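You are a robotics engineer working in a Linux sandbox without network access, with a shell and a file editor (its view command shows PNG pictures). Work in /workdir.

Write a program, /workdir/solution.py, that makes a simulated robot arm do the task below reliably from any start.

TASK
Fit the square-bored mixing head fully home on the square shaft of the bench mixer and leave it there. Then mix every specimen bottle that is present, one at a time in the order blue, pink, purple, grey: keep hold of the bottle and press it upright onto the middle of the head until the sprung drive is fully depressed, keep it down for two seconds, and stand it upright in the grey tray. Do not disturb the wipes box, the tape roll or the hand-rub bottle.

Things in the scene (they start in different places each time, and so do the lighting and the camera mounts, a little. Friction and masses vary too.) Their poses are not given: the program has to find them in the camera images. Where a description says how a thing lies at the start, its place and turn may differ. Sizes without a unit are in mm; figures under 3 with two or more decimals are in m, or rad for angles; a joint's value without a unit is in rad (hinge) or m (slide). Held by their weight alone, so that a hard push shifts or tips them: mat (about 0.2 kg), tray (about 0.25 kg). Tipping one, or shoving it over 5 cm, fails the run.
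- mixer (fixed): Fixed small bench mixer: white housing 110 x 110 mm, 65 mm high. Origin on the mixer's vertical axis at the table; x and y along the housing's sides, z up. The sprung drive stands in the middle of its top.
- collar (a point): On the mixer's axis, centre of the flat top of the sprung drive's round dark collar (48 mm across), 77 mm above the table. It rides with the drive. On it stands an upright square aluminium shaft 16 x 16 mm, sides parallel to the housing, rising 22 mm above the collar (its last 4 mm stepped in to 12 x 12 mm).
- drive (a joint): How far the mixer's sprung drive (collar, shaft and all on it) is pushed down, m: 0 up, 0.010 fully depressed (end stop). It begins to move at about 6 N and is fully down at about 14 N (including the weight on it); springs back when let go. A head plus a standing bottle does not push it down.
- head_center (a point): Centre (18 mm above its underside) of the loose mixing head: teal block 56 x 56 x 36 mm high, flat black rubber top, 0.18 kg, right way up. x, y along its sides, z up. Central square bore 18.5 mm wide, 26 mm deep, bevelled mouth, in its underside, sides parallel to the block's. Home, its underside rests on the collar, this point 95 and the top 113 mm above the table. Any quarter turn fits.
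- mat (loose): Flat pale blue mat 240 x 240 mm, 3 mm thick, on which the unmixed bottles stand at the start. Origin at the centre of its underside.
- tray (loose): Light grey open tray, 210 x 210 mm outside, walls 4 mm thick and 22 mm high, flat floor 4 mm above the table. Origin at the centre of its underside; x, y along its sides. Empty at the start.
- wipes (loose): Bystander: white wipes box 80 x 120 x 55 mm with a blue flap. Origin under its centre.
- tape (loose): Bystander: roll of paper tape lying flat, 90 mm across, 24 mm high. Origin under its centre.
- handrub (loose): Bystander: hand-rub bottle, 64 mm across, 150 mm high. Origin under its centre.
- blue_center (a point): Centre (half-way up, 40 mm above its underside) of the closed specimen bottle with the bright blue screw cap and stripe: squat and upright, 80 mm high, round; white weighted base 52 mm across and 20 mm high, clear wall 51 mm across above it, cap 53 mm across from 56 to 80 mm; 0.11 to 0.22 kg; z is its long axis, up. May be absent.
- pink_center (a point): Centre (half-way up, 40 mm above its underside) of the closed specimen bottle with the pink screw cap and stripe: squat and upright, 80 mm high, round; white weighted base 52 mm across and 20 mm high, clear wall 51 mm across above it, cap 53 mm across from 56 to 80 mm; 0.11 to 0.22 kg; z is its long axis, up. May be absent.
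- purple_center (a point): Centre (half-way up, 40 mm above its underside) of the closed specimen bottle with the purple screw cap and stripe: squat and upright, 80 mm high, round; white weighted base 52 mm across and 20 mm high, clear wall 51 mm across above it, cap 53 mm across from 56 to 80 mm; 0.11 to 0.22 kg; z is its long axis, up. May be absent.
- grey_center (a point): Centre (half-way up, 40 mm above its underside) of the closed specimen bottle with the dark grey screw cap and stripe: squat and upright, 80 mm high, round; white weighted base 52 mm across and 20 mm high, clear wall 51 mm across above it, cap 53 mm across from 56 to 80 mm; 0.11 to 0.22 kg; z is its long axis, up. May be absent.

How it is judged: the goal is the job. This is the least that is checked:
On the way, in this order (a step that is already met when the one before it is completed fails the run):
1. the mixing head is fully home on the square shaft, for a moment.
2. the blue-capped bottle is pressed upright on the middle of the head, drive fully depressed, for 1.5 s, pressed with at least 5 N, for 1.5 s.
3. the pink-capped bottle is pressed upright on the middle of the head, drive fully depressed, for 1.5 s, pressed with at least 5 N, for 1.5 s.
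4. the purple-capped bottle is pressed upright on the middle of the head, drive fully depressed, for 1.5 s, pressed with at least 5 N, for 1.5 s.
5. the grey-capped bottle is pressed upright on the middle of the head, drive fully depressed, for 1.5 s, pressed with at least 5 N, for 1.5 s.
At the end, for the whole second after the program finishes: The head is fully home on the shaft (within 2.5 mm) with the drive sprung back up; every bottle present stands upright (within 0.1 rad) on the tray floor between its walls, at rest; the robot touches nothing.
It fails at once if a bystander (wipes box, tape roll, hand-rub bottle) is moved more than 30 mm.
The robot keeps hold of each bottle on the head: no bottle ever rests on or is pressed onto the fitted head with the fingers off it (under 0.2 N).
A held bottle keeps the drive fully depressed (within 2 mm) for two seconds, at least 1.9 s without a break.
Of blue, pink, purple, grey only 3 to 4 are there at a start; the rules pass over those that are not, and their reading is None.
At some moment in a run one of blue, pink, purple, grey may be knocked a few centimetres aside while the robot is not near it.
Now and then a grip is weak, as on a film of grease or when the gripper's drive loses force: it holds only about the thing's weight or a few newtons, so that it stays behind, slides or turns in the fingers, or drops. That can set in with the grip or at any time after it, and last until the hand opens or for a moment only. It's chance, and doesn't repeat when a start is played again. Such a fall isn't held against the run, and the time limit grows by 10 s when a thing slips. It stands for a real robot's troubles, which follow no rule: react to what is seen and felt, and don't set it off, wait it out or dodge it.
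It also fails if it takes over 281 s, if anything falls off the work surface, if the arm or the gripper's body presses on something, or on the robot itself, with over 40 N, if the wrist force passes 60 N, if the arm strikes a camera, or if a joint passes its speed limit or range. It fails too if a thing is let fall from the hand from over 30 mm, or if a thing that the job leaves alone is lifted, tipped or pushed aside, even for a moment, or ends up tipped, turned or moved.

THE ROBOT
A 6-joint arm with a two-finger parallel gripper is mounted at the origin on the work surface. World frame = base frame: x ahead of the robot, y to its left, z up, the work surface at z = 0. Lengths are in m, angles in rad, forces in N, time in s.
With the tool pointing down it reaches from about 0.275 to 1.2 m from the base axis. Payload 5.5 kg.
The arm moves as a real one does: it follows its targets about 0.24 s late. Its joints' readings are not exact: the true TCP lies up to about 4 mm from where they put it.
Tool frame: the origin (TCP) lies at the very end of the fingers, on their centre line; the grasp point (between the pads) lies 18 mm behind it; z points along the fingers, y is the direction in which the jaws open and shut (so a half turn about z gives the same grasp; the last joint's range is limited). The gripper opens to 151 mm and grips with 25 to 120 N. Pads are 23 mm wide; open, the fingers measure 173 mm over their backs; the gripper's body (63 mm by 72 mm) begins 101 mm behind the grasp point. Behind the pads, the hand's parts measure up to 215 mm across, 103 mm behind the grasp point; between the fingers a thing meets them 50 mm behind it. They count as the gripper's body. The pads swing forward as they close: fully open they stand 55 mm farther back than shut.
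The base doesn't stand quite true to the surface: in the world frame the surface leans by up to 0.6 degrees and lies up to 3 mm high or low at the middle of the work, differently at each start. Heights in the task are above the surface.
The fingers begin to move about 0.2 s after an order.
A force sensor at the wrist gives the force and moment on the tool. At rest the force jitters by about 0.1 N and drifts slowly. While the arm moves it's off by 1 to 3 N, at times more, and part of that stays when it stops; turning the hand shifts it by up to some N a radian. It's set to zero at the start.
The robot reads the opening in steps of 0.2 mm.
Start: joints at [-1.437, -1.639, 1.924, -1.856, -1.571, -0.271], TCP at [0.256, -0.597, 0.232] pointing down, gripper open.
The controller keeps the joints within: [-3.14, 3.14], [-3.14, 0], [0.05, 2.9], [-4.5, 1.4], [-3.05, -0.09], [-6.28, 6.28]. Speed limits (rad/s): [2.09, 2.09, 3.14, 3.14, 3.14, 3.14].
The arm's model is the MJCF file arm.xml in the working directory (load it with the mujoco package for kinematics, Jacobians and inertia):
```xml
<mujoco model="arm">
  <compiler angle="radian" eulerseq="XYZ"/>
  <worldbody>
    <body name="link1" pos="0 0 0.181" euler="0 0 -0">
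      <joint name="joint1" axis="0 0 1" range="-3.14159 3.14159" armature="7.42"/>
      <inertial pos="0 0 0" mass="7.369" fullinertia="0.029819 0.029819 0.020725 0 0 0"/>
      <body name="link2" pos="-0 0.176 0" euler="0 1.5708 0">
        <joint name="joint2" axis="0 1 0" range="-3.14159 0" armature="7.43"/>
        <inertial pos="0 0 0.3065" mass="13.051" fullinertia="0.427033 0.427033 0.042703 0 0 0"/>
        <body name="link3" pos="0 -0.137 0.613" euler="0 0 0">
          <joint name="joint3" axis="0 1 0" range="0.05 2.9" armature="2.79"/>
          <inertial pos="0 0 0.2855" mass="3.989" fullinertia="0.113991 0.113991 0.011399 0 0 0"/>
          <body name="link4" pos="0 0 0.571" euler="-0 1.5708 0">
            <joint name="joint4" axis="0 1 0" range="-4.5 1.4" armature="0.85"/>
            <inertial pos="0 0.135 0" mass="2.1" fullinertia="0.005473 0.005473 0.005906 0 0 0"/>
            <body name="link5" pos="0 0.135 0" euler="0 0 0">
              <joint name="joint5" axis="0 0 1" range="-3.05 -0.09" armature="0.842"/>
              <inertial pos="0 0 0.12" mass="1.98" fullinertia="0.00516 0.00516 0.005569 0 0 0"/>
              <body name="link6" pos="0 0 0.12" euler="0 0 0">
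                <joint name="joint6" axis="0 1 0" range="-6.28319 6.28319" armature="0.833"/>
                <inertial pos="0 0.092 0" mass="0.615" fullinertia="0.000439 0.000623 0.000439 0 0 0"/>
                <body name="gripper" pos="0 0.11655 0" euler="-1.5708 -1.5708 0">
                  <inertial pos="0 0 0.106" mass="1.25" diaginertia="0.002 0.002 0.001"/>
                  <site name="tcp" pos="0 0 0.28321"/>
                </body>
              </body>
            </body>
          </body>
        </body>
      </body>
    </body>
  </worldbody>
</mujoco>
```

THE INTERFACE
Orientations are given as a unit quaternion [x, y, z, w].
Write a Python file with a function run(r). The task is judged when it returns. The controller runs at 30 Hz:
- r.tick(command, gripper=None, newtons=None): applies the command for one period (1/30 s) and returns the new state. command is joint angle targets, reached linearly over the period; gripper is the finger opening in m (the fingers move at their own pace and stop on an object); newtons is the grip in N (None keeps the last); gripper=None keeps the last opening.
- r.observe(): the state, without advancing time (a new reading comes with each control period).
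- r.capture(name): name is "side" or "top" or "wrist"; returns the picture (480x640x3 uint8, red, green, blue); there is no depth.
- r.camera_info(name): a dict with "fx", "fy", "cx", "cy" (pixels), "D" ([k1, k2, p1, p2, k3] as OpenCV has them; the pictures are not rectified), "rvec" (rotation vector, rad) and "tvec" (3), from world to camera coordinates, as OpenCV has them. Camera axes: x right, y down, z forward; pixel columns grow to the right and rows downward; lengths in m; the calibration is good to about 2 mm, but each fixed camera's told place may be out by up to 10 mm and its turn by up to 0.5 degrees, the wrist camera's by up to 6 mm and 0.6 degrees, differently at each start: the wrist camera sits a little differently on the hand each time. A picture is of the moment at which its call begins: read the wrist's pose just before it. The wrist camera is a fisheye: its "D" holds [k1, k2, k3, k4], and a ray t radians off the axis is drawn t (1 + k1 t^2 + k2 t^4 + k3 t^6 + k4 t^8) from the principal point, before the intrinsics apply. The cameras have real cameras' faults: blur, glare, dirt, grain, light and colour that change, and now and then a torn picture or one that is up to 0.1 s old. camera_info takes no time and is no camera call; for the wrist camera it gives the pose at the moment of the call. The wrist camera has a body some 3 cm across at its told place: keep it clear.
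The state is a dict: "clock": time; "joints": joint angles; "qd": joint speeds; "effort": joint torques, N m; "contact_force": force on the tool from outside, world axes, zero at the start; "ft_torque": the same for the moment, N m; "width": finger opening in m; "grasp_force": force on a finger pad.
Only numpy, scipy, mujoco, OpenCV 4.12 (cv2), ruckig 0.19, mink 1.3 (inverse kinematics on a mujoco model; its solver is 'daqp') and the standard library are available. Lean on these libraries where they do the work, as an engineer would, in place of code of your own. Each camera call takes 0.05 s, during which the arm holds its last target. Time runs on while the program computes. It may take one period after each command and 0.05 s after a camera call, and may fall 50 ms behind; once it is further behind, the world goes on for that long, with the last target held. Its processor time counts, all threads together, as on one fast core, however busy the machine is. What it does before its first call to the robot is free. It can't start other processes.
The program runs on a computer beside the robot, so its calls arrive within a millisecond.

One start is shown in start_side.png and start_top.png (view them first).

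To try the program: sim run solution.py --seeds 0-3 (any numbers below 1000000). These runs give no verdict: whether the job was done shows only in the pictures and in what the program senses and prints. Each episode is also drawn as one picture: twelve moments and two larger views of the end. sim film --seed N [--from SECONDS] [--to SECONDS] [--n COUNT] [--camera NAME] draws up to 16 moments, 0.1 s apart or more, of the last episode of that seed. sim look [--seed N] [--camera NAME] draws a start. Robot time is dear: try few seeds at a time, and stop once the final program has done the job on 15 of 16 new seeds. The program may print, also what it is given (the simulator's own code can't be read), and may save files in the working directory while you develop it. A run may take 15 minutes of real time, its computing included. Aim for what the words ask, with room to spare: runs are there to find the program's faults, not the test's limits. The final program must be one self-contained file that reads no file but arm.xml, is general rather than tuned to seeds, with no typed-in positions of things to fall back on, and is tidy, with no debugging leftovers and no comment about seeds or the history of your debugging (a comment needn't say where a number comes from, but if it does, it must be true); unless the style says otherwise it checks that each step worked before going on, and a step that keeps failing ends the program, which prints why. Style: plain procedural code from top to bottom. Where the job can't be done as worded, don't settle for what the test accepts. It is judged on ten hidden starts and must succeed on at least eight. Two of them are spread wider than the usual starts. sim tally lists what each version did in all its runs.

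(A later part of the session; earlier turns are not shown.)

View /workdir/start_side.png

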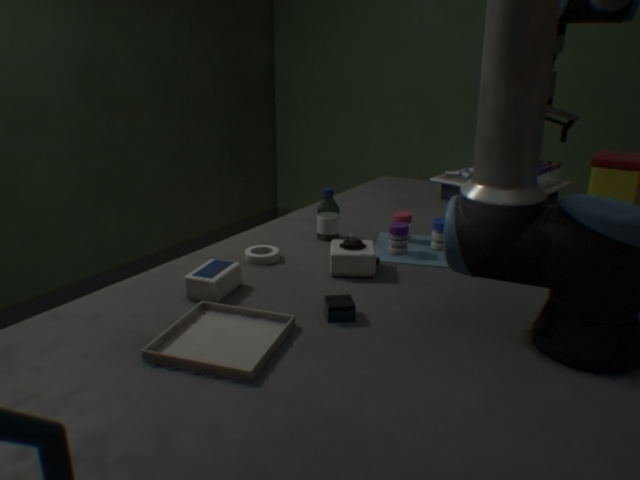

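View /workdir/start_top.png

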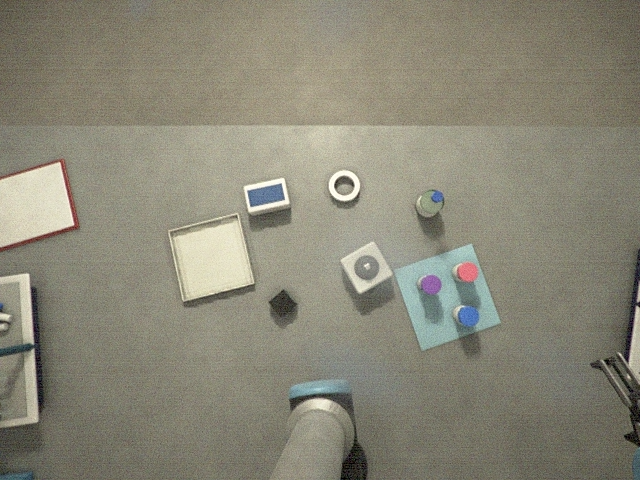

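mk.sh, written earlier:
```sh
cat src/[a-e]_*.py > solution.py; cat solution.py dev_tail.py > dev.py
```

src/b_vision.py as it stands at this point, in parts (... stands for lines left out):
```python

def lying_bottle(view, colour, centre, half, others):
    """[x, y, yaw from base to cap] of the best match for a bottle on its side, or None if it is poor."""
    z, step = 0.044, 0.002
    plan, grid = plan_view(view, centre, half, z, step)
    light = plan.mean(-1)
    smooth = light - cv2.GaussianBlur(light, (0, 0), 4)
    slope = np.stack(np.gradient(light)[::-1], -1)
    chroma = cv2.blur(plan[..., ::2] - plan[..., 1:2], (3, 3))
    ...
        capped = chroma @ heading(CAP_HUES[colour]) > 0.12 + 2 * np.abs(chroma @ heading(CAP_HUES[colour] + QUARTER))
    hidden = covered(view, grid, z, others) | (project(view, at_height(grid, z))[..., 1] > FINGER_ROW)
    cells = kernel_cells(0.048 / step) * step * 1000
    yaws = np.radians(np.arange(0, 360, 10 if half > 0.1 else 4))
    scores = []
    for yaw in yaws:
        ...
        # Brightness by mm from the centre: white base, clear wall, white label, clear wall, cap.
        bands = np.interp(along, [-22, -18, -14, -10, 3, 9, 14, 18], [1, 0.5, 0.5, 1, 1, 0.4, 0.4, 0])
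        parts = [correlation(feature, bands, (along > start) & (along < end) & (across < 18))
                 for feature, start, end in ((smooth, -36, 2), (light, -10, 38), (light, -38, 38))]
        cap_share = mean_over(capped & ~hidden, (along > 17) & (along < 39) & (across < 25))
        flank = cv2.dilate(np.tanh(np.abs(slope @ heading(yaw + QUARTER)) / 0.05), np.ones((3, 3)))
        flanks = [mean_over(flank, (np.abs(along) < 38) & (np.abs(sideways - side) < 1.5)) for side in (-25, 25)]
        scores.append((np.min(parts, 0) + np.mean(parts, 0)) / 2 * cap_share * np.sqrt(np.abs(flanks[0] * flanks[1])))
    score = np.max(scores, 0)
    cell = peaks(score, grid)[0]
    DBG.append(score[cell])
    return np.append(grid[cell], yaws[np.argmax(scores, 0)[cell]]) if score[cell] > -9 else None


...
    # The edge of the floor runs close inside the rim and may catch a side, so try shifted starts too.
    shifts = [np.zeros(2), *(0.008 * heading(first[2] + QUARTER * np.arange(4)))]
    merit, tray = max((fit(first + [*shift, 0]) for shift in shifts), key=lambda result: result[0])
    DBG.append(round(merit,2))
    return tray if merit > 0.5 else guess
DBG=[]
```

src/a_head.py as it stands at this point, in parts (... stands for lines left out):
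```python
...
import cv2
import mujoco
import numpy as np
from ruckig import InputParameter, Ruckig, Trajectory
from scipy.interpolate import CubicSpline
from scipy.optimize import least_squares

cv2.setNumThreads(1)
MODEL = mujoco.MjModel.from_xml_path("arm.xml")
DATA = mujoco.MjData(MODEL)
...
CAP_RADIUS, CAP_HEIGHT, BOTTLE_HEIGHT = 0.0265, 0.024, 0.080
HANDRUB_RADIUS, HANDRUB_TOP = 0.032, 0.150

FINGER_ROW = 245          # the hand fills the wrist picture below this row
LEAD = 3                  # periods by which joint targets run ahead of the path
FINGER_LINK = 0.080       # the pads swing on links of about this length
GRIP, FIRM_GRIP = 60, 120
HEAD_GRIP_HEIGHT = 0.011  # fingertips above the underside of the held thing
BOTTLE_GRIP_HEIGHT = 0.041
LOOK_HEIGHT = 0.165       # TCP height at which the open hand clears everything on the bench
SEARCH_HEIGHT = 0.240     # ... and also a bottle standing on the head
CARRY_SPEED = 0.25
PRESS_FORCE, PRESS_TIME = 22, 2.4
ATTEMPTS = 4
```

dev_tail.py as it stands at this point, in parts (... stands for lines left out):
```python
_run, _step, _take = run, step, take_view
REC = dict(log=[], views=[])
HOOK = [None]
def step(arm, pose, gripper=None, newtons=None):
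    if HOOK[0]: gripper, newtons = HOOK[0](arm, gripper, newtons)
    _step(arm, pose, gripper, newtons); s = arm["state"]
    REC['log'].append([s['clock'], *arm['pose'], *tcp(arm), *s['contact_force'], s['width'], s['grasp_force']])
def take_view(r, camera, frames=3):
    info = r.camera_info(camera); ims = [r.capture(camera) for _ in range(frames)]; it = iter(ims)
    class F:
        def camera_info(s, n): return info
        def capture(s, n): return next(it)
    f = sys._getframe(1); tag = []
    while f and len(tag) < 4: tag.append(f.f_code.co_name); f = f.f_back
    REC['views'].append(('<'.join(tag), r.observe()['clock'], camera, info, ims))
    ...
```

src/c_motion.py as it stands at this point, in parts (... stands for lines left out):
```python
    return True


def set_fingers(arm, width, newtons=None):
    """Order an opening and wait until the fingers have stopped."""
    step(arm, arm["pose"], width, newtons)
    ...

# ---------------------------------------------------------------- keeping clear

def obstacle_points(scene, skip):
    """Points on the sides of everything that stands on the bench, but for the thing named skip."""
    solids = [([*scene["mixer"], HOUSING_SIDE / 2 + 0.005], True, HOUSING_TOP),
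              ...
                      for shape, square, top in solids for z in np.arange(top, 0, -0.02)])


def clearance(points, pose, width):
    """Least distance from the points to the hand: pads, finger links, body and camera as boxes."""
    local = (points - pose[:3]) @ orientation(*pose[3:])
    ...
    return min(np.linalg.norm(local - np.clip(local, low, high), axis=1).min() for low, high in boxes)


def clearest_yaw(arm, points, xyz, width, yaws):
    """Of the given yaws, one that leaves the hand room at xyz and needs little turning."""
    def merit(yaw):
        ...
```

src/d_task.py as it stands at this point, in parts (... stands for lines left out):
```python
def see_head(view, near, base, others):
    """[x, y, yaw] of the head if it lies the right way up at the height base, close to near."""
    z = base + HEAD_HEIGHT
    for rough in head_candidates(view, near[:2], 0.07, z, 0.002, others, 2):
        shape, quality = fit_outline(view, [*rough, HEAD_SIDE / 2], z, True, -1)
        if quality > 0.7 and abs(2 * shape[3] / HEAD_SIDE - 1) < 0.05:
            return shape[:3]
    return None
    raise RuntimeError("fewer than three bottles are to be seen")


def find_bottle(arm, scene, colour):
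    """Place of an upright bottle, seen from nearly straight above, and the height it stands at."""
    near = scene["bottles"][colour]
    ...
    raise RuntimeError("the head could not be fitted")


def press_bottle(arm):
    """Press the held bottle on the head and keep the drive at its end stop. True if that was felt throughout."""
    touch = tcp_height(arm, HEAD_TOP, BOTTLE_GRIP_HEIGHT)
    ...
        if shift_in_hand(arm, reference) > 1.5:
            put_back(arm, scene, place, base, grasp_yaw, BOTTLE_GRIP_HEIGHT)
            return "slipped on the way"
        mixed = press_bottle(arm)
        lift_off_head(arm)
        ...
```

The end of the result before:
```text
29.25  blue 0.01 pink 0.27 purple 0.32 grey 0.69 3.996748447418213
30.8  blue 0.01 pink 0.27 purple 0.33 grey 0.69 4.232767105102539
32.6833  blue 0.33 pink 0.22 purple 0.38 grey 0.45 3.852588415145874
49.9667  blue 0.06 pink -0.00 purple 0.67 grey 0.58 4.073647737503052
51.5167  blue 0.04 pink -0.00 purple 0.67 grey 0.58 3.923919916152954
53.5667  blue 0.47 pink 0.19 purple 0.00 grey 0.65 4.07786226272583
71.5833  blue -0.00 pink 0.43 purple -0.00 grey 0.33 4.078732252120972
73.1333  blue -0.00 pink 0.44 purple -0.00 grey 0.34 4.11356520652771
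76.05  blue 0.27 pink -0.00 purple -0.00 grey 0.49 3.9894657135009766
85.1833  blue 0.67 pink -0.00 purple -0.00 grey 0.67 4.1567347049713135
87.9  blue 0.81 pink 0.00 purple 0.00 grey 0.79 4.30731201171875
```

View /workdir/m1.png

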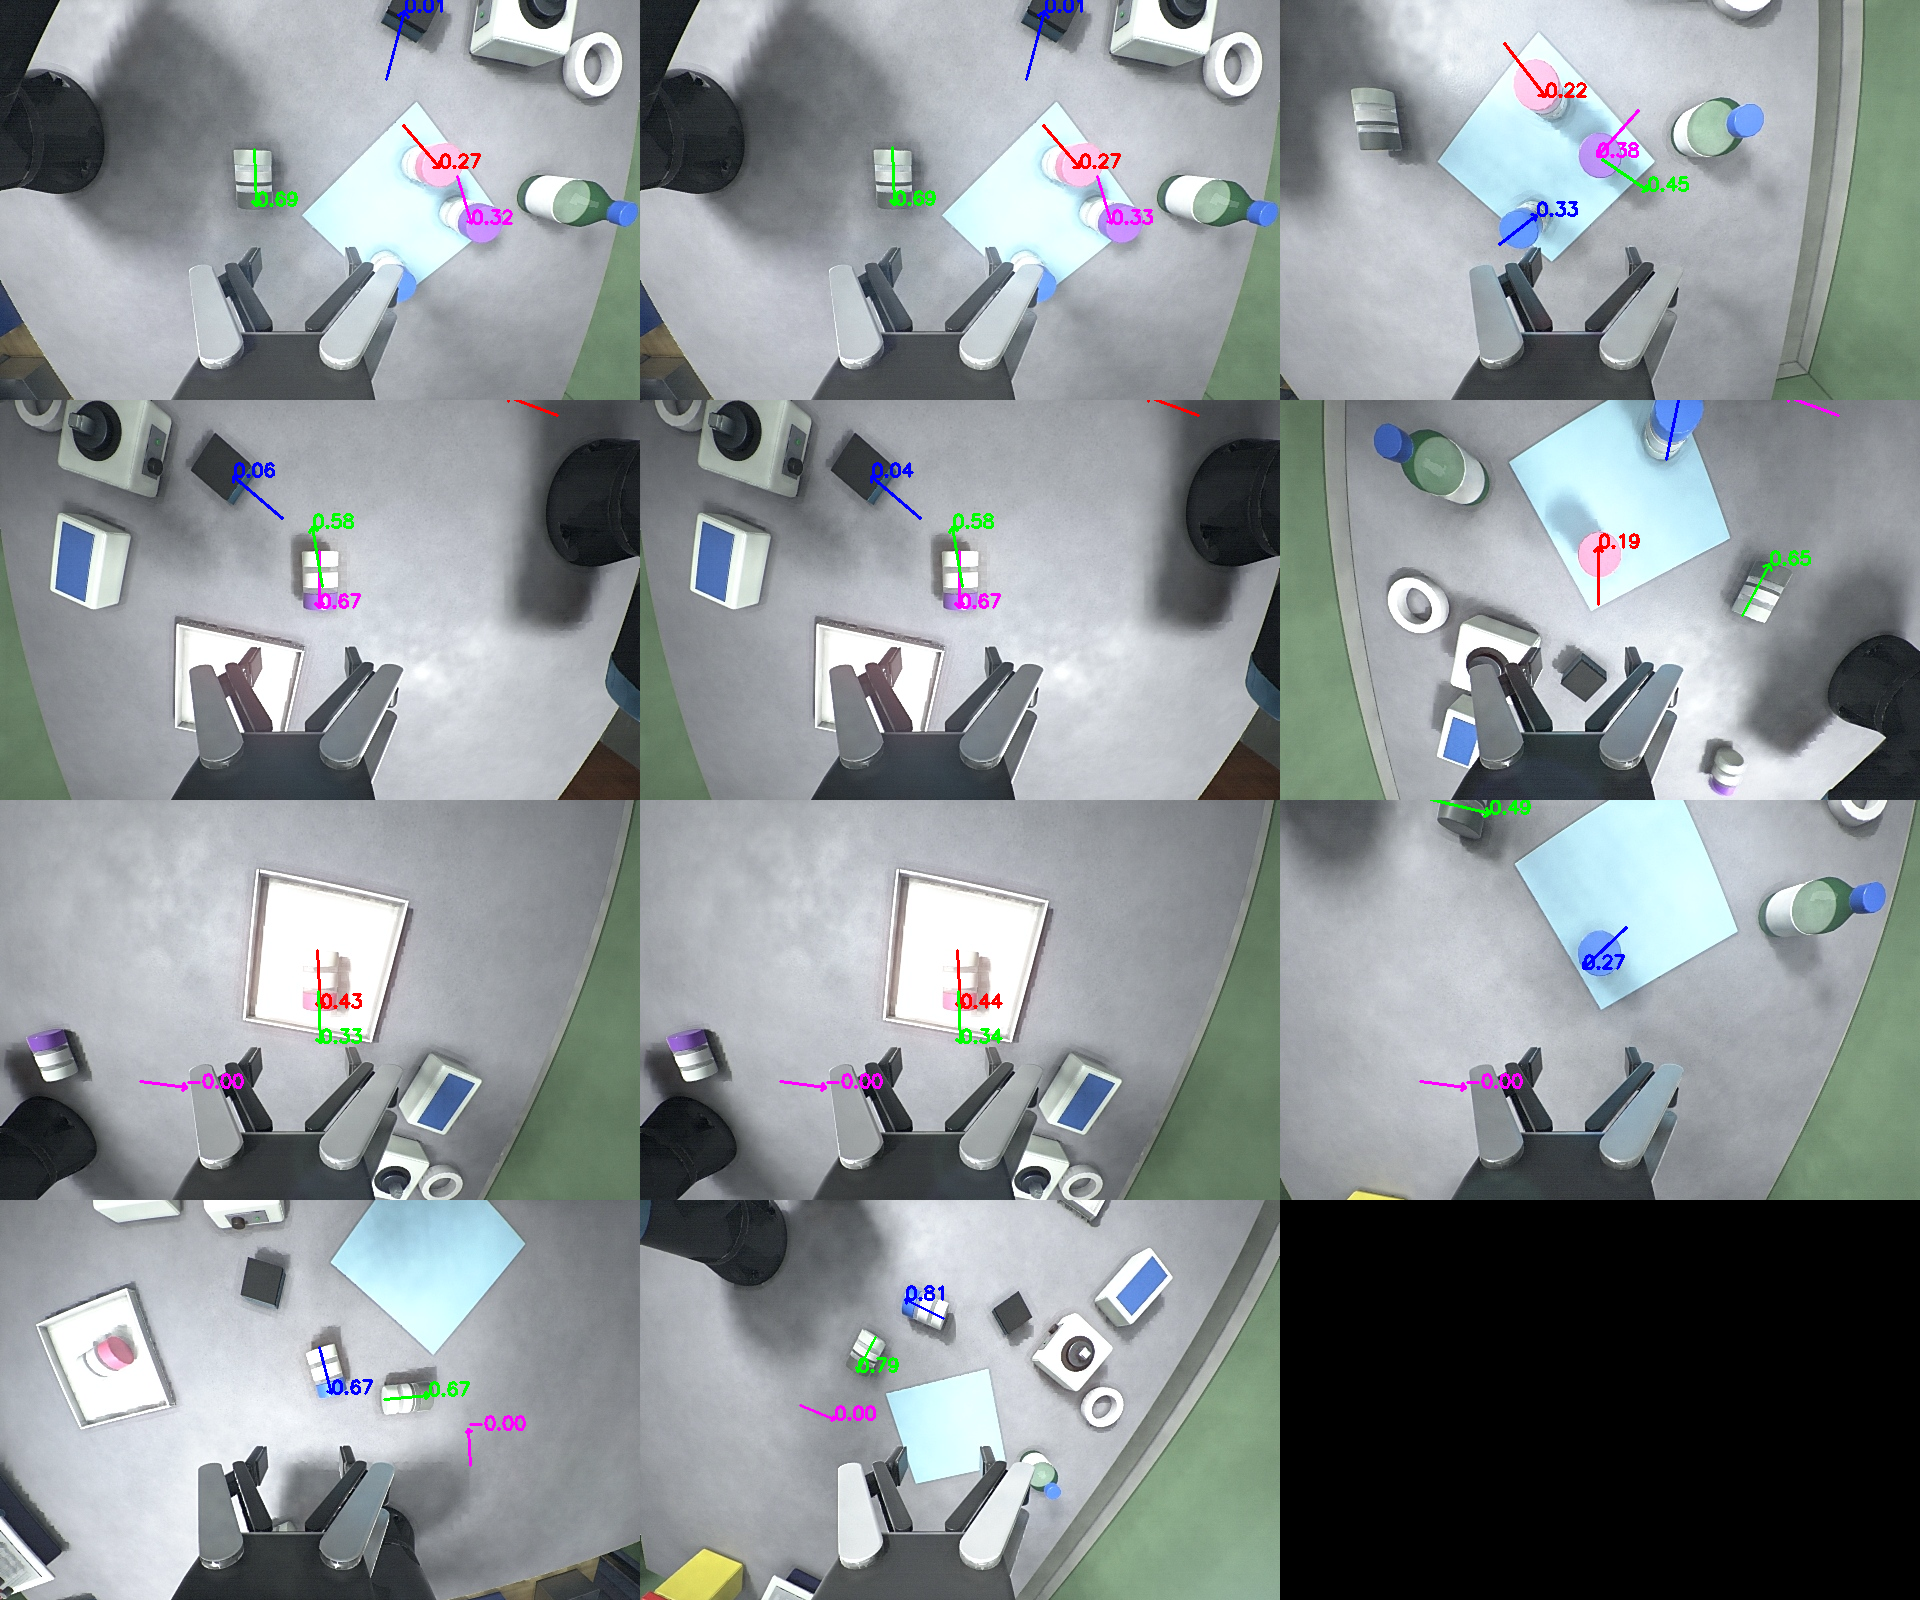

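```bash
cd /workdir; python - <<'E'
s=open('src/b_vision.py').read()
s=s.replace("    DBG.append(score[cell])\n","").replace("    DBG.append(round(merit,2))\n","").replace("DBG=[]\n","")
s=s.replace("    return np.append(grid[cell], yaws[np.argmax(scores, 0)[cell]]) if score[cell] > -9 else None",
"""    if score[cell] < (0.5 if colour == "grey" else 0.3):
        return None
    return np.append(grid[cell], yaws[np.argmax(scores, 0)[cell]])""")
s=s.replace("    z, step = 0.044, 0.002\n","    z = 0.044\n    step, turn = (0.003, 10) if half > 0.1 else (0.002, 5)\n")
s=s.replace("np.arange(0, 360, 10 if half > 0.1 else 4)","np.arange(0, 360, turn)")
s=s.replace("smooth = light - cv2.GaussianBlur(light, (0, 0), 4)","detail = light - cv2.GaussianBlur(light, (0, 0), 0.008 / step)").replace("((smooth, -36","((detail, -36")
s=s.replace("/ 0.05), np.ones((3, 3)))","/ (25 * step)), np.ones((3, 3)))")
s=s.replace("(np.abs(sideways - side) < 1.5)) for side in (-25, 25)]","(np.abs(sideways - side) < 2)) for side in (-25, 25)]")
open('src/b_vision.py','w').write(s)
s=open('src/a_head.py').read()
s=s[:s.index("FINGER_ROW")]+'''FINGER_ROW = 245           # the hand fills the wrist picture below this row
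SLIDE_PER_PIXEL = 0.0035   # sliding of a held bottle that moves it one pixel in the wrist picture
LEAD = 3                   # periods by which the joint targets run ahead of the path
FINGER_LINK = 0.080        # the pads swing on links of about this length
PAD_CENTRE = 0.018         # grasp point behind the fingertips
LIGHT_GRIP, GRIP, FIRM_GRIP = 25, 60, 120
HEAD_GRIP_HEIGHT = 0.011   # grip heights: the fingertips above the underside of the held thing
BOTTLE_GRIP_HEIGHT = 0.041
LOW_GRIP_HEIGHT = 0.012
LOOK_HEIGHT = 0.165        # TCP height at which the open hand clears everything on the bench
SEARCH_HEIGHT = 0.240      # the same with a bottle standing on the head
CARRY_SPEED = 0.25
LEAN = math.pi / 4         # pitch of the hand, one way and then the other, to stand a bottle up
PRESS_FORCE, PRESS_TIME = 22, 2.4
ATTEMPTS = 4
'''
s=s.replace("from ruckig import InputParameter, Ruckig, Trajectory","from ruckig import ControlInterface, InputParameter, OutputParameter, Result, Ruckig")
open('src/a_head.py','w').write(s)

s=open('src/c_motion.py').read()
a=s.index('def step('); b=s.index('def hold(')
s=s[:a]+'''def step(arm, pose, gripper=None, newtons=None):
    """One control period towards pose. The target leads a little to offset the arm's lag."""
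    joints = inverse(arm["joints"], pose)
    arm["state"] = arm["r"].tick(joints + LEAD * (joints - arm["joints"]), gripper, newtons)
    arm["joints"], arm["pose"] = joints, np.array(pose, float)
    weak = arm["held width"] is not None and arm["state"]["grasp_force"] < GRIP / 2
    arm["weak time"] = arm["weak time"] + DT if weak else 0.0


'''+s[b:]
a=s.index('def move('); b=s.index('def set_fingers(')
s=s[:a]+'''def weak_grip(arm):
    return arm["weak time"] > 0.2


def halt(arm):
    """Stop at once where the arm is."""
    arm["pose"][:3] = tcp(arm)
    arm["joints"] = inverse(arm["joints"], arm["pose"])
    hold(arm, 0.3)


def move(arm, xy=None, z=None, yaw=None, pitch=None, speed=0.45, mind_grip=False):
    """Straight move. Stops short and returns False if the hand meets something, loses what it holds or,
    with mind_grip, feels its grip weaken."""
    start, start_force, holding = arm["pose"].copy(), arm["state"]["contact_force"], not lost_hold(arm)
    goal = start.copy()
    for index, value in ((slice(2), None if xy is None else xy[:2]), (2, z), (3, yaw), (4, pitch)):
        if value is not None:
            goal[index] = value
    length = max(np.linalg.norm((goal - start) * [1, 1, 1, 0.25, 0.45]), 1e-5)
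    direction = (goal - start) / length
    planner, request, output = Ruckig(1, DT), InputParameter(1), OutputParameter(1)
    request.target_position = [length]
    request.max_velocity, request.max_acceleration, request.max_jerk = [speed], [0.8], [4.0]
    result, braking = Result.Working, False
    while result == Result.Working:
        result = planner.update(request, output)
        output.pass_to_input(request)
        step(arm, start + output.new_position[0] * direction)
        force = arm["state"]["contact_force"]
        blocked = min(-force @ direction[:3], (start_force - force) @ direction[:3]) > 12
        if blocked or (holding and lost_hold(arm)):
            halt(arm)
            return False
        if mind_grip and weak_grip(arm) and not braking:
            request.control_interface, braking = ControlInterface.Velocity, True
    return not braking


'''+s[b:]
a=s.index('def obstacle_points'); b=s.index('def clearance')
s=s[:a]+'''def obstacle_points(scene, skip=None):
    """Points on the sides and tops of everything that stands on the bench, but for the bottle named skip."""
    solids = [([*scene["mixer"], HOUSING_SIDE / 2 + 0.004], True, HOUSING_TOP),
              ([*scene["mixer"], HEAD_SIDE / 2], True, HEAD_TOP),
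              ([*scene["tray"], TRAY_SIDE / 2], True, TRAY_RIM),
              ([*scene["tape"], 0, 0.05], False, 0.024),
              ([*scene["wipes"], 0, 0.075], False, 0.055),
              ([*scene["wipes"], 0, 0.035], False, 0.055),
              ([*scene["handrub"], 0, HANDRUB_RADIUS + 0.01], False, HANDRUB_TOP)]
    solids += [([*place, 0, CAP_RADIUS], False, MAT_TOP + BOTTLE_HEIGHT)
               for colour, place in scene["bottles"].items() if colour != skip]
    return np.vstack([at_height(outline(np.array(shape), square, 48)[0], z)
                      for shape, square, top in solids for z in np.arange(top, 0, -0.02)])


'''+s[b:]
a=s.index('def clearest_yaw')
s=s[:a]+'''def clearest_yaw(arm, points, xy, z, size, yaws, favoured=None):
    """Of the given yaws, one that needs little turning and leaves room for the hand, open round size, at xy, z."""
    def merit(yaw):
        room = clearance(points, np.array([*xy[:2], z, yaw, 0]), size + 0.02)
        skew = 0 if favoured is None else abs(wrap(yaw - favoured, math.pi))
        return min(room, 0.018) - 0.001 * abs(yaw - arm["pose"][3]) - 0.008 * skew
    return max((wrap(yaw, 2 * math.pi) for yaw in yaws), key=merit)


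def square_coordinates(square, xy):
    """xy along the sides of a square [x, y, yaw], from its centre."""
    return (xy[..., :2] - square[:2]) @ heading(square[2] + np.array([0, QUARTER])).T


def free_places(scene, points):
    """Places within the work area where a thing can stand flat with room round it."""
    known = np.array([scene[name][:2] for name in ("mat", "tray", "mixer")])
    xs = np.arange(known[:, 0].min() - 0.12, known[:, 0].max() + 0.05, 0.02)
    ys = np.arange(known[:, 1].min() - 0.08, known[:, 1].max() + 0.08, 0.02)
    places = np.stack(np.meshgrid(xs, ys), -1).reshape(-1, 2)
    off_mat_edge = np.abs(np.abs(square_coordinates(scene["mat"], places)).max(1) - MAT_SIDE / 2) > 0.045
    roomy = cKDTree(points[:, :2]).query(places)[0] > 0.055
    return places[off_mat_edge & roomy & (np.linalg.norm(places, axis=1) > 0.37)]


def carry_height(points, start, end):
    """Height at which the underside of a carried thing, and the hand above it, clear the way."""
    gap = cKDTree(np.linspace(start[:2], end[:2], 60)).query(points[:, :2])[0]
    below_thing, below_hand = points[gap < 0.045, 2], points[gap < 0.09, 2] - 0.04
    return np.concatenate([below_thing, below_hand, [0]]).max() + 0.03
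'''
open('src/c_motion.py','w').write(s)
s=open('src/a_head.py').read()
s=s.replace("from scipy.optimize import least_squares\n","from scipy.optimize import least_squares\nfrom scipy.spatial import cKDTree\n")
open('src/a_head.py','w').write(s)

s=open('src/d_task.py').read()
a=s.index('def find_bottle(')
s=s[:a]+'''def spot_bottle(arm, scene, colour, near, turn, wide):
    """One look for a bottle: its place, the height it rests at, its yaw if it lies, and how far off the camera is."""
    by_mixer = scene["upset"] and distance(near, scene["mixer"]) < 0.1
    view = look(arm, near, SEARCH_HEIGHT if wide or by_mixer else LOOK_HEIGHT, yaw=arm["pose"][3] + turn)
    on_head = standing_caps(view, scene["mixer"][:2], 0.06, HEAD_TOP, []) if by_mixer else {}
    standing = note_bottles(scene, view, near, 0.26 if wide else 0.16)
    if colour in on_head and distance(on_head[colour], scene["mixer"]) < 0.035:
        place, base, yaw = on_head[colour], HEAD_TOP, None
    elif colour in standing:
        place, base, yaw = standing[colour], MAT_TOP, None
    else:
        others = fixtures(scene) + [(xy, CAP_RADIUS, BOTTLE_HEIGHT) for xy in standing.values()]
        lying = lying_bottle(view, colour, near[:2], 0.26 if wide else 0.09, others) if scene["upset"] else None
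        if lying is None:
            return None
        place, base, yaw = lying[:2], MAT_TOP, lying[2]
    return place, base, yaw, distance(place, view["position"])


def find_bottle(arm, scene, colour):
    """Search for a bottle, first where it last was, until it is seen from nearly straight above."""
    last = scene["bottles"][colour]
    for index, near in enumerate((last, last, last, scene["tray"], scene["mixer"], scene["mat"])):
        found = spot_bottle(arm, scene, colour, near, 2.5 if index == 2 else 0, index > 0)
        for _ in range(2):
            if found is not None and found[3] > 0.03:
                found = spot_bottle(arm, scene, colour, found[0], 0, False)
        if found is not None and found[3] <= 0.03:
            return found[:3]
    return None


def in_tray(scene, place):
    return np.abs(square_coordinates(scene["tray"], place)).max() < TRAY_SIDE / 2 - CAP_RADIUS + 0.002


def inspect_tray(scene, view):
    """Update the tray's pose and the bottles in it; returns the colours that stand between its walls."""
    scene["tray"] = fit_tray(view, scene["tray"])
    return {colour for colour, place in note_bottles(scene, view, scene["tray"], 0.15).items() if in_tray(scene, place)}


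def bottle_front(arm, margin):
    """The part of the wrist picture that shows the held bottle's label, as vertical gradients."""
    view = wrist_view(arm)
    underside = arm["grip height"] - pad_setback(2 * CAP_RADIUS)
    label = tcp(arm) + orientation(*arm["pose"][3:]) @ [CAP_RADIUS, 0, underside - 0.042]
    gradient = cv2.Sobel(cv2.GaussianBlur(view["image"], (0, 0), 0.7), -1, 0, 1)
    return cv2.getRectSubPix(gradient, (25, 17 + 2 * margin), tuple(project(view, label)))


def slide_in_hand(arm, reference):
    """How far the held bottle seems to have slid since the reference picture. Turning shows as sliding too."""
    match = cv2.matchTemplate(bottle_front(arm, 10), reference, cv2.TM_CCOEFF_NORMED)[:, 0]
    shifts = np.linspace(-10, 10, 201)
    return SLIDE_PER_PIXEL * abs(shifts[np.argmax(CubicSpline(np.arange(-10, 11), match)(shifts))])


# ---------------------------------------------------------------- handling

def tcp_height(arm, base):
    """TCP height at which the held thing's underside is at base."""
    return base + arm["grip height"] - pad_setback(arm["held width"])


def close_on(arm, size):
    """Close lightly, ease off the surface (the pads swing forward) and tighten. True if size is between the pads."""
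    arm["held width"] = None
    set_fingers(arm, 0, LIGHT_GRIP)
    step(arm, arm["pose"], 0, GRIP)
    move(arm, z=arm["pose"][2] + 0.001)
    hold(arm, 0.15)
    arm["held width"] = arm["state"]["width"]
    return abs(arm["held width"] - size) < 0.005


def grasp(arm, points, xy, yaw, base, grip_height, size, by_feel=False):
    """Come down round a thing of the given size and close on it; by feel where there is little room."""
    z = base + grip_height - pad_setback(size)
    roomy = clearance(points, np.array([*xy[:2], z, yaw, 0]), size + 0.02) > 0.004
    step(arm, arm["pose"], size + (0.02 if roomy else 0.01), GRIP)
    if not (move(arm, xy, yaw=yaw) and move(arm, z=max(z + 0.055, base if roomy else 0.095))):
        return False
    if roomy and not by_feel:
        if not move(arm, z=z, speed=0.08):
            return False
    elif feel_down(arm, hold(arm, 0.4), 4, z, 0.02):
        halt(arm)
        if arm["pose"][2] > z + 0.018:
            return False
        move(arm, z=arm["pose"][2] + 0.005)
    arm["grip height"] = grip_height
    return close_on(arm, size)


def release(arm, size):
    """Open a little wider than the thing and leave straight up."""
    arm["held width"] = None
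    set_fingers(arm, size + 0.014, GRIP)
    rise(arm, max(LOOK_HEIGHT, min(arm["pose"][2] + 0.08, SEARCH_HEIGHT)))
    if arm["pose"][4]:
        move(arm, pitch=0, speed=CARRY_SPEED)


def carry(arm, points, xy, yaw, mind_grip=True):
    """Lift the held thing clear of what is in the way and take it over xy. False if that was cut short."""
    z = max(tcp_height(arm, carry_height(points, arm["pose"], xy)), arm["pose"][2])
    return (move(arm, z=z, speed=CARRY_SPEED, mind_grip=mind_grip)
            and move(arm, xy, yaw=yaw, speed=CARRY_SPEED, mind_grip=mind_grip))


def lower_onto(arm, z, slack):
    """Lower the held thing by feel; it should land with the TCP at z, or up to slack higher if it has slid."""
    if not move(arm, z=min(z + 0.015 + slack, arm["pose"][2]), speed=0.15):
        return False
    tare = hold(arm, 0.4)
    if not feel_down(arm, tare, 3.5, z - 0.015, 0.011):
        return weak_grip(arm) and not lost_hold(arm)
    bear_on(arm, tare, 3, 0.3)
    return True


def set_aside(arm, scene, points, origin, size):
    """Put a badly held thing down at the nearest free place, or where it came from, to be gripped afresh."""
    if arm["held width"] is None or lost_hold(arm):
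        return
    step(arm, arm["pose"], 0, FIRM_GRIP)
    place, yaw = arm["pose"][:2], arm["pose"][3]
    if origin is None or distance(place, origin) > 0.005:
        places = free_places(scene, points)
        place = places[np.argmin(distance(places, arm["pose"]))]
        yaw = clearest_yaw(arm, points, place, tcp_height(arm, 0), size, yaw + np.arange(12) * math.pi / 6)
        if not carry(arm, points, place, yaw, mind_grip=False):
            return
    lower_onto(arm, tcp_height(arm, MAT_TOP) + (0.006 if arm["grip height"] < 0.02 else 0), 0.03)


# ---------------------------------------------------------------- the head

def seat_head(arm):
    """Push the held head down the shaft and on to the drive's end stop: 'home', 'stuck' or 'slipped'."""
    end_stop = tcp_height(arm, COLLAR_TOP - DRIVE_TRAVEL)
    move(arm, z=tcp_height(arm, SHAFT_TOP + 0.025), speed=0.15)
    tare = hold(arm, 0.4)
    if not feel_down(arm, tare, PRESS_FORCE - 4, end_stop - 0.009, 0.018):
        return "slipped"
    bear_on(arm, tare, PRESS_FORCE, 0.4)
    short = tcp(arm)[2] - end_stop
    move(arm, z=arm["pose"][2] + DRIVE_TRAVEL, speed=0.04)
    return "home" if short < 0.008 else "stuck"


def head_is_on(arm, scene):
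    """True if the head is seen centred on the mixer, square to it and at the height of home."""
    for turn in (0, 1.6):
        view = look(arm, scene["mixer"], yaw=arm["pose"][3] + turn)
        shape, quality = fit_outline(view, [*scene["mixer"], HEAD_SIDE / 2], HEAD_TOP, True, -1)
        if (quality > 0.5 and distance(shape, scene["mixer"]) < 0.004
                and abs(shape[2] - scene["mixer"][2]) < 0.2 and abs(2 * shape[3] / HEAD_SIDE - 1) < 0.045):
            return True
    return False


def fit_head(arm, scene):
    for _ in range(ATTEMPTS):
        head, base = find_head(arm, scene)
        points = obstacle_points(scene)
        round_mixer = points[distance(points, scene["mixer"]) > 0.09]
        near_head = round_mixer if base else points
        yaw = clearest_yaw(arm, near_head, head, base + 0.005, HEAD_SIDE, head[2] + QUARTER * np.arange(4))
        outcome = "missed"
        if grasp(arm, near_head, head, yaw, base, HEAD_GRIP_HEIGHT, HEAD_SIDE):
            yaw = clearest_yaw(arm, round_mixer, scene["mixer"], COLLAR_TOP, HEAD_SIDE,
                               scene["mixer"][2] + QUARTER * np.arange(4))
            outcome = seat_head(arm) if carry(arm, points, scene["mixer"], yaw) else "weak grip"
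            if outcome in ("stuck", "weak grip"):
                set_aside(arm, scene, points, None if base else head, HEAD_SIDE)
        outcome = "dropped" if lost_hold(arm) else outcome
        scene["head guesses"] = [arm["pose"][:2].copy(), head, scene["mixer"]]
        release(arm, HEAD_SIDE)
        if outcome == "home" and head_is_on(arm, scene):
            print(f"head: home at {arm['state']['clock']:.0f} s")
            return
        print(f"head: not fitted yet ({outcome})")
    raise RuntimeError("the head could not be fitted")


# ---------------------------------------------------------------- the bottles

def press_bottle(arm, tare, floor):
    """Press the held bottle on the head; True once the drive has been felt at its end stop for PRESS_TIME."""
    if not feel_down(arm, tare, 3, floor, 0.018):
        return False
    touch = tcp(arm)[2]
    for _ in range(ATTEMPTS):
        if not feel_down(arm, tare, PRESS_FORCE - 3, floor, 0.018):
            return False
        if bear_on(arm, tare, PRESS_FORCE, PRESS_TIME) > PRESS_FORCE - 6:
            return touch - tcp(arm)[2] > DRIVE_TRAVEL - 0.004
    return False


def note_grip_height(arm, base):
    """The held bottle is known to stand at base: allow for the fingers having slid along it."""
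    slid = tcp(arm)[2] - tcp_height(arm, base)
    if abs(slid) > 0.007:
        arm["grip height"] += slid


def lift_off_head(arm, tare, floor):
    """Take the bottle off the head and see that it comes along. True if it is still held as before."""
    for attempt in range(3):
        reference = bottle_front(arm, 0)
        if not move(arm, z=tcp_height(arm, HEAD_TOP + 0.025), speed=0.06):
            return False
        slide = slide_in_hand(arm, reference)
        if slide < 0.018:
            return attempt == 0 and slide < 0.005
        print("the bottle stays behind on the head: " + ("gripping it afresh" if attempt else "holding it lower"))
        move(arm, z=tcp_height(arm, HEAD_TOP + 0.02))
        feel_down(arm, tare, 6, floor, 0.02)
        note_grip_height(arm, HEAD_TOP)
        if attempt:
            set_fingers(arm, 2 * CAP_RADIUS + 0.008)
            close_on(arm, 2 * CAP_RADIUS)
    return False


def mix_bottle(arm, scene, colour):
    """With the bottle over the head: press it and take it off again. True if it is mixed and still well held."""
    floor = tcp_height(arm, HEAD_TOP) - arm["grip height"] + LOW_GRIP_HEIGHT
    if not move(arm, z=tcp_height(arm, HEAD_TOP + 0.016), speed=0.15):
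        return False
    tare = hold(arm, 0.3)
    pressed = press_bottle(arm, tare, floor)
    if pressed:
        scene["mixed"].append(colour)
    if lost_hold(arm):
        return False
    note_grip_height(arm, HEAD_TOP - (DRIVE_TRAVEL if pressed else 0))
    return lift_off_head(arm, tare, floor) and pressed


def free_slot(scene, colour):
    """A place in the tray towards a corner and well away from the other bottles."""
    span = np.linspace(-0.05, 0.05, 9)
    offsets = np.stack(np.meshgrid(span, span), -1).reshape(-1, 2)
    places = scene["tray"][:2] + offsets @ heading(scene["tray"][2] + np.array([0, QUARTER]))
    room = np.min([np.full(len(places), 0.09)]
                  + [distance(places, other) for name, other in scene["bottles"].items() if name != colour], axis=0)
    return places[np.argmax(room + 0.1 * np.linalg.norm(offsets, axis=1) + 0.001 * distance(places, scene["mixer"]))]


def stand_in_tray(arm, scene, colour):
    """Carry the held bottle to the tray and set it down at a place that is seen to be free."""
    reference = bottle_front(arm, 0)
    rise(arm, tcp_height(arm, HEAD_TOP + 0.025))
    if not carry(arm, obstacle_points(scene, colour), *camera_stand(arm, scene["tray"], 0.03)):
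        return False
    inspect_tray(scene, wrist_view(arm))
    slot, points = free_slot(scene, colour), obstacle_points(scene, colour)
    z = tcp_height(arm, TRAY_FLOOR)
    yaw = clearest_yaw(arm, points, slot, z, 2 * CAP_RADIUS, np.arange(24) * math.pi / 12)
    if not carry(arm, points, slot, yaw, mind_grip=False):
        return False
    return lower_onto(arm, z, 0.03 if slide_in_hand(arm, reference) > 0.003 or weak_grip(arm) else 0)


def across_mat_edge(scene, place):
    """For a bottle that may be tilted on the mat's edge, the yaw at which the jaws square it up."""
    reach = np.abs(square_coordinates(scene["mat"], place))
    if MAT_SIDE / 2 - 0.015 < reach.max() < MAT_SIDE / 2 + 0.04:
        return scene["mat"][2] + QUARTER * (1 + np.argmax(reach))
    return None


def handle_bottle(arm, scene, colour, points, place, base):
    """Take an upright bottle, mix it unless that is done, and stand it in the tray. Returns what came of it."""
    size, turns = 2 * CAP_RADIUS, np.arange(36) * math.pi / 18
    yaw = clearest_yaw(arm, points, place, base + BOTTLE_GRIP_HEIGHT, size, turns, across_mat_edge(scene, place))
    if not grasp(arm, points, place, yaw, base, BOTTLE_GRIP_HEIGHT, size):
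        return "missed"
    reference = bottle_front(arm, 0)
    if not move(arm, z=arm["pose"][2] + 0.015, mind_grip=True) or slide_in_hand(arm, reference) > 0.005:
        return "slipped on lifting"
    if colour not in scene["mixed"]:
        round_mixer = points[distance(points, scene["mixer"]) > 0.09]
        yaw = clearest_yaw(arm, round_mixer, scene["mixer"], HEAD_TOP, size, yaw + turns)
        if not carry(arm, points, scene["mixer"], yaw) or slide_in_hand(arm, reference) > 0.005:
            return "slipped on the way to the mixer"
        if not mix_bottle(arm, scene, colour):
            return "slipped on the head"
    return "placed" if stand_in_tray(arm, scene, colour) else "slipped on the way to the tray"


def leaning_pose(xy, z, yaw, pitch):
    """The pose that puts the grasp point of the hand, closed on a bottle, at xy, z."""
    reach = PAD_CENTRE + pad_setback(2 * CAP_RADIUS)
    return np.array([*(np.append(xy, z) + reach * orientation(yaw, pitch)[:, 2]), yaw, pitch])


def move_leaning(arm, xy, z, yaw, pitch):
    pose = leaning_pose(xy, z, yaw, pitch)
    return move(arm, pose[:2], pose[2], yaw, pitch, CARRY_SPEED)


def place_to_lean(arm, scene, points):
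    """A free place, and a yaw across the arm's reach, where the hand has room to lean either way."""
    places = free_places(scene, points)
    for place in places[np.argsort(np.abs(places[:, 1]) + 0.5 * distance(places, arm["pose"]))]:
        yaws = math.atan2(place[1], place[0]) + np.array([QUARTER, -QUARTER])
        for yaw in sorted(yaws, key=lambda angle: abs(angle - arm["pose"][3])):
            poses = [leaning_pose(place, z, yaw, pitch) for z, pitch in ((0.03, 0), (0.03, LEAN), (0.045, -LEAN))]
            if np.linalg.norm(place) > 0.4 and all(clearance(points, pose, 0.075) > 0.012 for pose in poses):
                return place, yaw
    raise RuntimeError("there is no room to stand a fallen bottle up")


def stand_up(arm, scene, points, place, cap_yaw):
    """Lay a fallen bottle where there is room, grip it again with the hand leaning over its cap and
    swing the hand through a quarter turn. One that is hemmed in is first taken out by its ends."""
    size, yaw = 2 * CAP_RADIUS, wrap(cap_yaw + math.pi, 2 * math.pi)
    tall = points[points[:, 2] > TRAY_RIM]
    if clearance(tall, np.array([*place, 0.01, yaw, 0]), size + 0.01) < 0.001:
        yaw = wrap(cap_yaw + QUARTER, math.pi)
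        if grasp(arm, points, place, yaw, MAT_TOP, LOW_GRIP_HEIGHT, BOTTLE_HEIGHT, by_feel=True):
            set_aside(arm, scene, points, None, BOTTLE_HEIGHT)
        return BOTTLE_HEIGHT
    if grasp(arm, points, place, yaw, MAT_TOP, LOW_GRIP_HEIGHT - 0.002, size, by_feel=True):
        place, yaw = place_to_lean(arm, scene, points)
        if carry(arm, points, place, yaw, mind_grip=False) and lower_onto(arm, tcp_height(arm, MAT_TOP), 0.005):
            arm["held width"] = None
            set_fingers(arm, size + 0.008)
            if (move_leaning(arm, place, 0.034, yaw, LEAN) and close_on(arm, size)
                    and move_leaning(arm, place, 0.075, yaw, LEAN) and move_leaning(arm, place, 0.075, yaw, -LEAN)):
                lower_onto(arm, leaning_pose(place, MAT_TOP + BOTTLE_HEIGHT / 2, yaw, -LEAN)[2], 0.005)
    return size


def check_tray(arm, scene):
    """See which of the placed bottles stand in the tray; from a second side if one does not show."""
    seen = set()
    for turn in (0, 1.6):
        seen |= inspect_tray(scene, look(arm, scene["tray"], 0.2, 0.03, arm["pose"][3] + turn))
        if seen >= scene["placed"]:
            break
    scene["stored"] = seen & scene["placed"]
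    scene["upset"] |= scene["stored"] != scene["placed"]


def work_on_bottle(arm, scene, colour):
    """One try at bringing a bottle nearer to being mixed and standing in the tray."""
    found = find_bottle(arm, scene, colour)
    if found is None:
        if len(scene["bottles"]) < 4 or colour in scene["confirmed"]:
            raise RuntimeError(f"the {colour} bottle is not to be found")
        del scene["bottles"][colour]
        return "not there on a close look"
    place, base, cap_yaw = found
    scene["confirmed"].add(colour)
    if colour in scene["placed"] and cap_yaw is None and in_tray(scene, place):
        scene["stored"].add(colour)
        return "stands in the tray"
    scene["placed"].discard(colour)
    points = obstacle_points(scene, colour)
    if cap_yaw is None:
        outcome, size = handle_bottle(arm, scene, colour, points, place, base), 2 * CAP_RADIUS
        if outcome.startswith("slipped"):
            set_aside(arm, scene, points, place if base == MAT_TOP else None, size)
    else:
        outcome, size = "found on its side", stand_up(arm, scene, points, place, cap_yaw)
    if lost_hold(arm):
        outcome += ", fell from the hand"
    scene["bottles"][colour] = arm["pose"][:2].copy()
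    release(arm, size)
    if outcome != "placed":
        scene["upset"] = True
        return outcome
    scene["placed"].add(colour)
    check_tray(arm, scene)
    return "mixed, stands in the tray" if colour in scene["stored"] else "not seen in the tray"


def mix_bottles(arm, scene):
    tries = dict.fromkeys(ORDER, 0)
    while waiting := [colour for colour in ORDER if colour in scene["bottles"] and colour not in scene["stored"]]:
        colour = waiting[0]
        tries[colour] += 1
        if tries[colour] > ATTEMPTS + 2:
            raise RuntimeError(f"the {colour} bottle could not be mixed and stood in the tray")
        outcome = work_on_bottle(arm, scene, colour)
        print(f"{colour}: {outcome} at {arm['state']['clock']:.0f} s")


def run(r):
    state = r.observe()
    position, rotation = forward(state["joints"])
    camera = r.camera_info("wrist")
    camera_position = -cv2.Rodrigues(np.array(camera["rvec"], float))[0].T @ np.array(camera["tvec"])
    arm = {"r": r, "state": state, "joints": np.array(state["joints"]),
           "pose": np.array([*position, math.atan2(rotation[1, 0], rotation[0, 0]), 0]),
           "held width": None, "grip height": 0.0, "weak time": 0.0,
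           "camera offset": (rotation.T @ (camera_position - position))[:2], "camera error": np.zeros(2)}
    try:
        scene = survey(take_view(r, "top", 7))
        # bottles: last known places. confirmed: seen close up. placed: set down in the tray by the hand.
        # stored: then seen standing there. upset: something went wrong, so a bottle may have fallen.
        scene.update(bottles={}, confirmed=set(), mixed=[], placed=set(), stored=set(), upset=False)
        list_bottles(arm, scene)
        measure_mixer(arm, scene)
        fit_head(arm, scene)
        mix_bottles(arm, scene)
        print("done:", ", ".join(scene["mixed"]))
    except RuntimeError as reason:
        print("stopped:", reason)
    hold(arm, 0.3)
'''
s=s.replace("""        if quality > 0.7 and abs(2 * shape[3] / HEAD_SIDE - 1) < 0.05:""","""        if quality > 0.7 and abs(2 * shape[3] / HEAD_SIDE - 1) < 0.045:""")
s=s.replace("""fit_outline(view, [*rough, HEAD_SIDE / 2], z, True, -1)""","""fit_outline(view, [*rough, HEAD_SIDE / 2], z, True, -1, HEAD_HEIGHT)""")
s=s.replace("head_candidates(view, near[:2], 0.07, z, 0.002, others, 2)","head_candidates(view, near[:2], 0.1, z, 0.002, others, 3)")
open('src/d_task.py','w').write(s)
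E
cat >> dev_tail.py <<'E'
NOTES=[]
def _trace(name, fmt):
    f = globals()[name]
    def g(*a, **k):
        out = f(*a, **k); NOTES.append(fmt(a, out)); return out
    globals()[name] = g
_trace('slide_in_hand', lambda a, o: 's%.1f' % (o * 1e3))
_trace('press_bottle', lambda a, o: 'P%.1f' % ((tcp_height(a[0], HEAD_TOP) - tcp(a[0])[2]) * 1e3))
_trace('seat_head', lambda a, o: 'H%.1f' % ((tcp_height(a[0], COLLAR_TOP) - tcp(a[0])[2]) * 1e3))
_trace('look', lambda a, o: 'L')
_run2 = run
def run(r):
    _run2(r); print(' '.join(NOTES)); L = REC['log']
    low = (L[:, 13] < 20) & (L[:, 12] < .057) & (L[:, 12] > .045) & (L[:, 13] > 0)
    for i in np.flatnonzero(np.diff(low.astype(int)) == 1):
        j = i + 1
        while j < len(L) - 1 and low[j]: j += 1
        if j - i > 2 or L[i, 13] > 50 and L[j, 13] > 40: print('weak %.1f-%.1f force %.1f' % (L[i, 0], L[j, 0], np.median(L[i + 1:j, 13])))
E
cat > inj1.py <<'E'

# fault injection for testing recovery: let go of bottles in mid-carry
_carry = carry; CNT=[0]
def carry(arm, points, xy, yaw, mind_grip=True):
    CNT[0]+=1
    if CNT[0] in PLAN:
        p0=arm['pose'][:2].copy(); frac=PLAN[CNT[0]]; t=[0]
        def hook(a,g,f):
            if t[0]==0 and distance(a['pose'],p0)>frac*distance(xy,p0): t[0]=1; print('INJECT drop',a['state']['clock'],a['pose']); return .06,f
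            if t[0]: t[0]+=1
            if t[0]==8: return 0,f
            return g,f
        HOOK[0]=hook
    ok=_carry(arm,points,xy,yaw,mind_grip)
    if HOOK[0]: hold(arm,.6); ok=ok and not lost_hold(arm)
    HOOK[0]=None; return ok
E
sh mk.sh; (cat dev.py inj1.py; echo "PLAN={2:.35,8:.4}") > devi.py; sim run devi.py --seeds 7,13
```

```text
seed 7: ran (189.21 s, 9.16 s of it while the program computed)
  peaks (forces smoothed over 0.04 s; joint_speed as a share of its limit): {'wrist_N': 26.84, 'joint_speed': 0.62}
  printed:
    head: home at 32 s
    INJECT drop 41.775 [ 0.597  -0.2125  0.1798 -0.3491  0.    ]
    blue: slipped on the way to the mixer, fell from the hand at 45 s
    blue: mixed, stands in the tray at 75 s
    INJECT drop 100.6667 [0.4684 0.3899 0.1798 0.2133 0.    ]
    pink: slipped on the way to the tray, fell from the hand at 104 s
    pink: found on its side at 116 s
    pink: found on its side at 126 s
    pink: found on its side at 138 s
    pink: found on its side at 157 s
    pink: found on its side at 187 s
    stopped: the pink bottle could not be mixed and stood in the tray
    data/r_24499059.pkl
    L L L L L L H2.0 L L s0.0 L s1.0 s0.3 P6.2 s0.0 s0.0 L L s0.0 s0.3 P6.0 s1.4 L L L L L L
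seed 13: ran (246.86 s, 13.24 s of it while the program computed)
  peaks (forces smoothed over 0.04 s; joint_speed as a share of its limit): {'wrist_N': 33.75, 'joint_speed': 0.64}
  printed:
    head: home at 32 s
    blue: slipped on lifting at 43 s
    INJECT drop 51.7667 [ 0.5485 -0.2342  0.1798 -2.0944  0.    ]
    blue: slipped on the way to the mixer, fell from the hand at 55 s
    blue: found on its side at 98 s
    blue: mixed, stands in the tray at 130 s
    INJECT drop 153.6167 [ 0.5671  0.2046  0.1798 -1.5708  0.    ]
    pink: slipped on the way to the tray, fell from the hand at 157 s
    pink: found on its side at 193 s
    pink: mixed, stands in the tray at 211 s
    purple: mixed, stands in the tray at 244 s
    done: blue, pink, purple
    data/r_24625763.pkl
    L L L L L L H2.9 L L L s0.3 L L L L L L s0.3 s1.8 P7.6 s1.4 s23.4 L L s0.3 s3.2 P10.4 s1.0 L L L L s0.3 s0.7 L L s0.3 s2.1 P10.5 s0.0 s1.1 L
    weak 38.3-41.6 force 4.0
seed 7 drawn, picture: /workdir/pics/film_13_7.png
seed 13 drawn, picture: /workdir/pics/film_13_13.png
2 run
```

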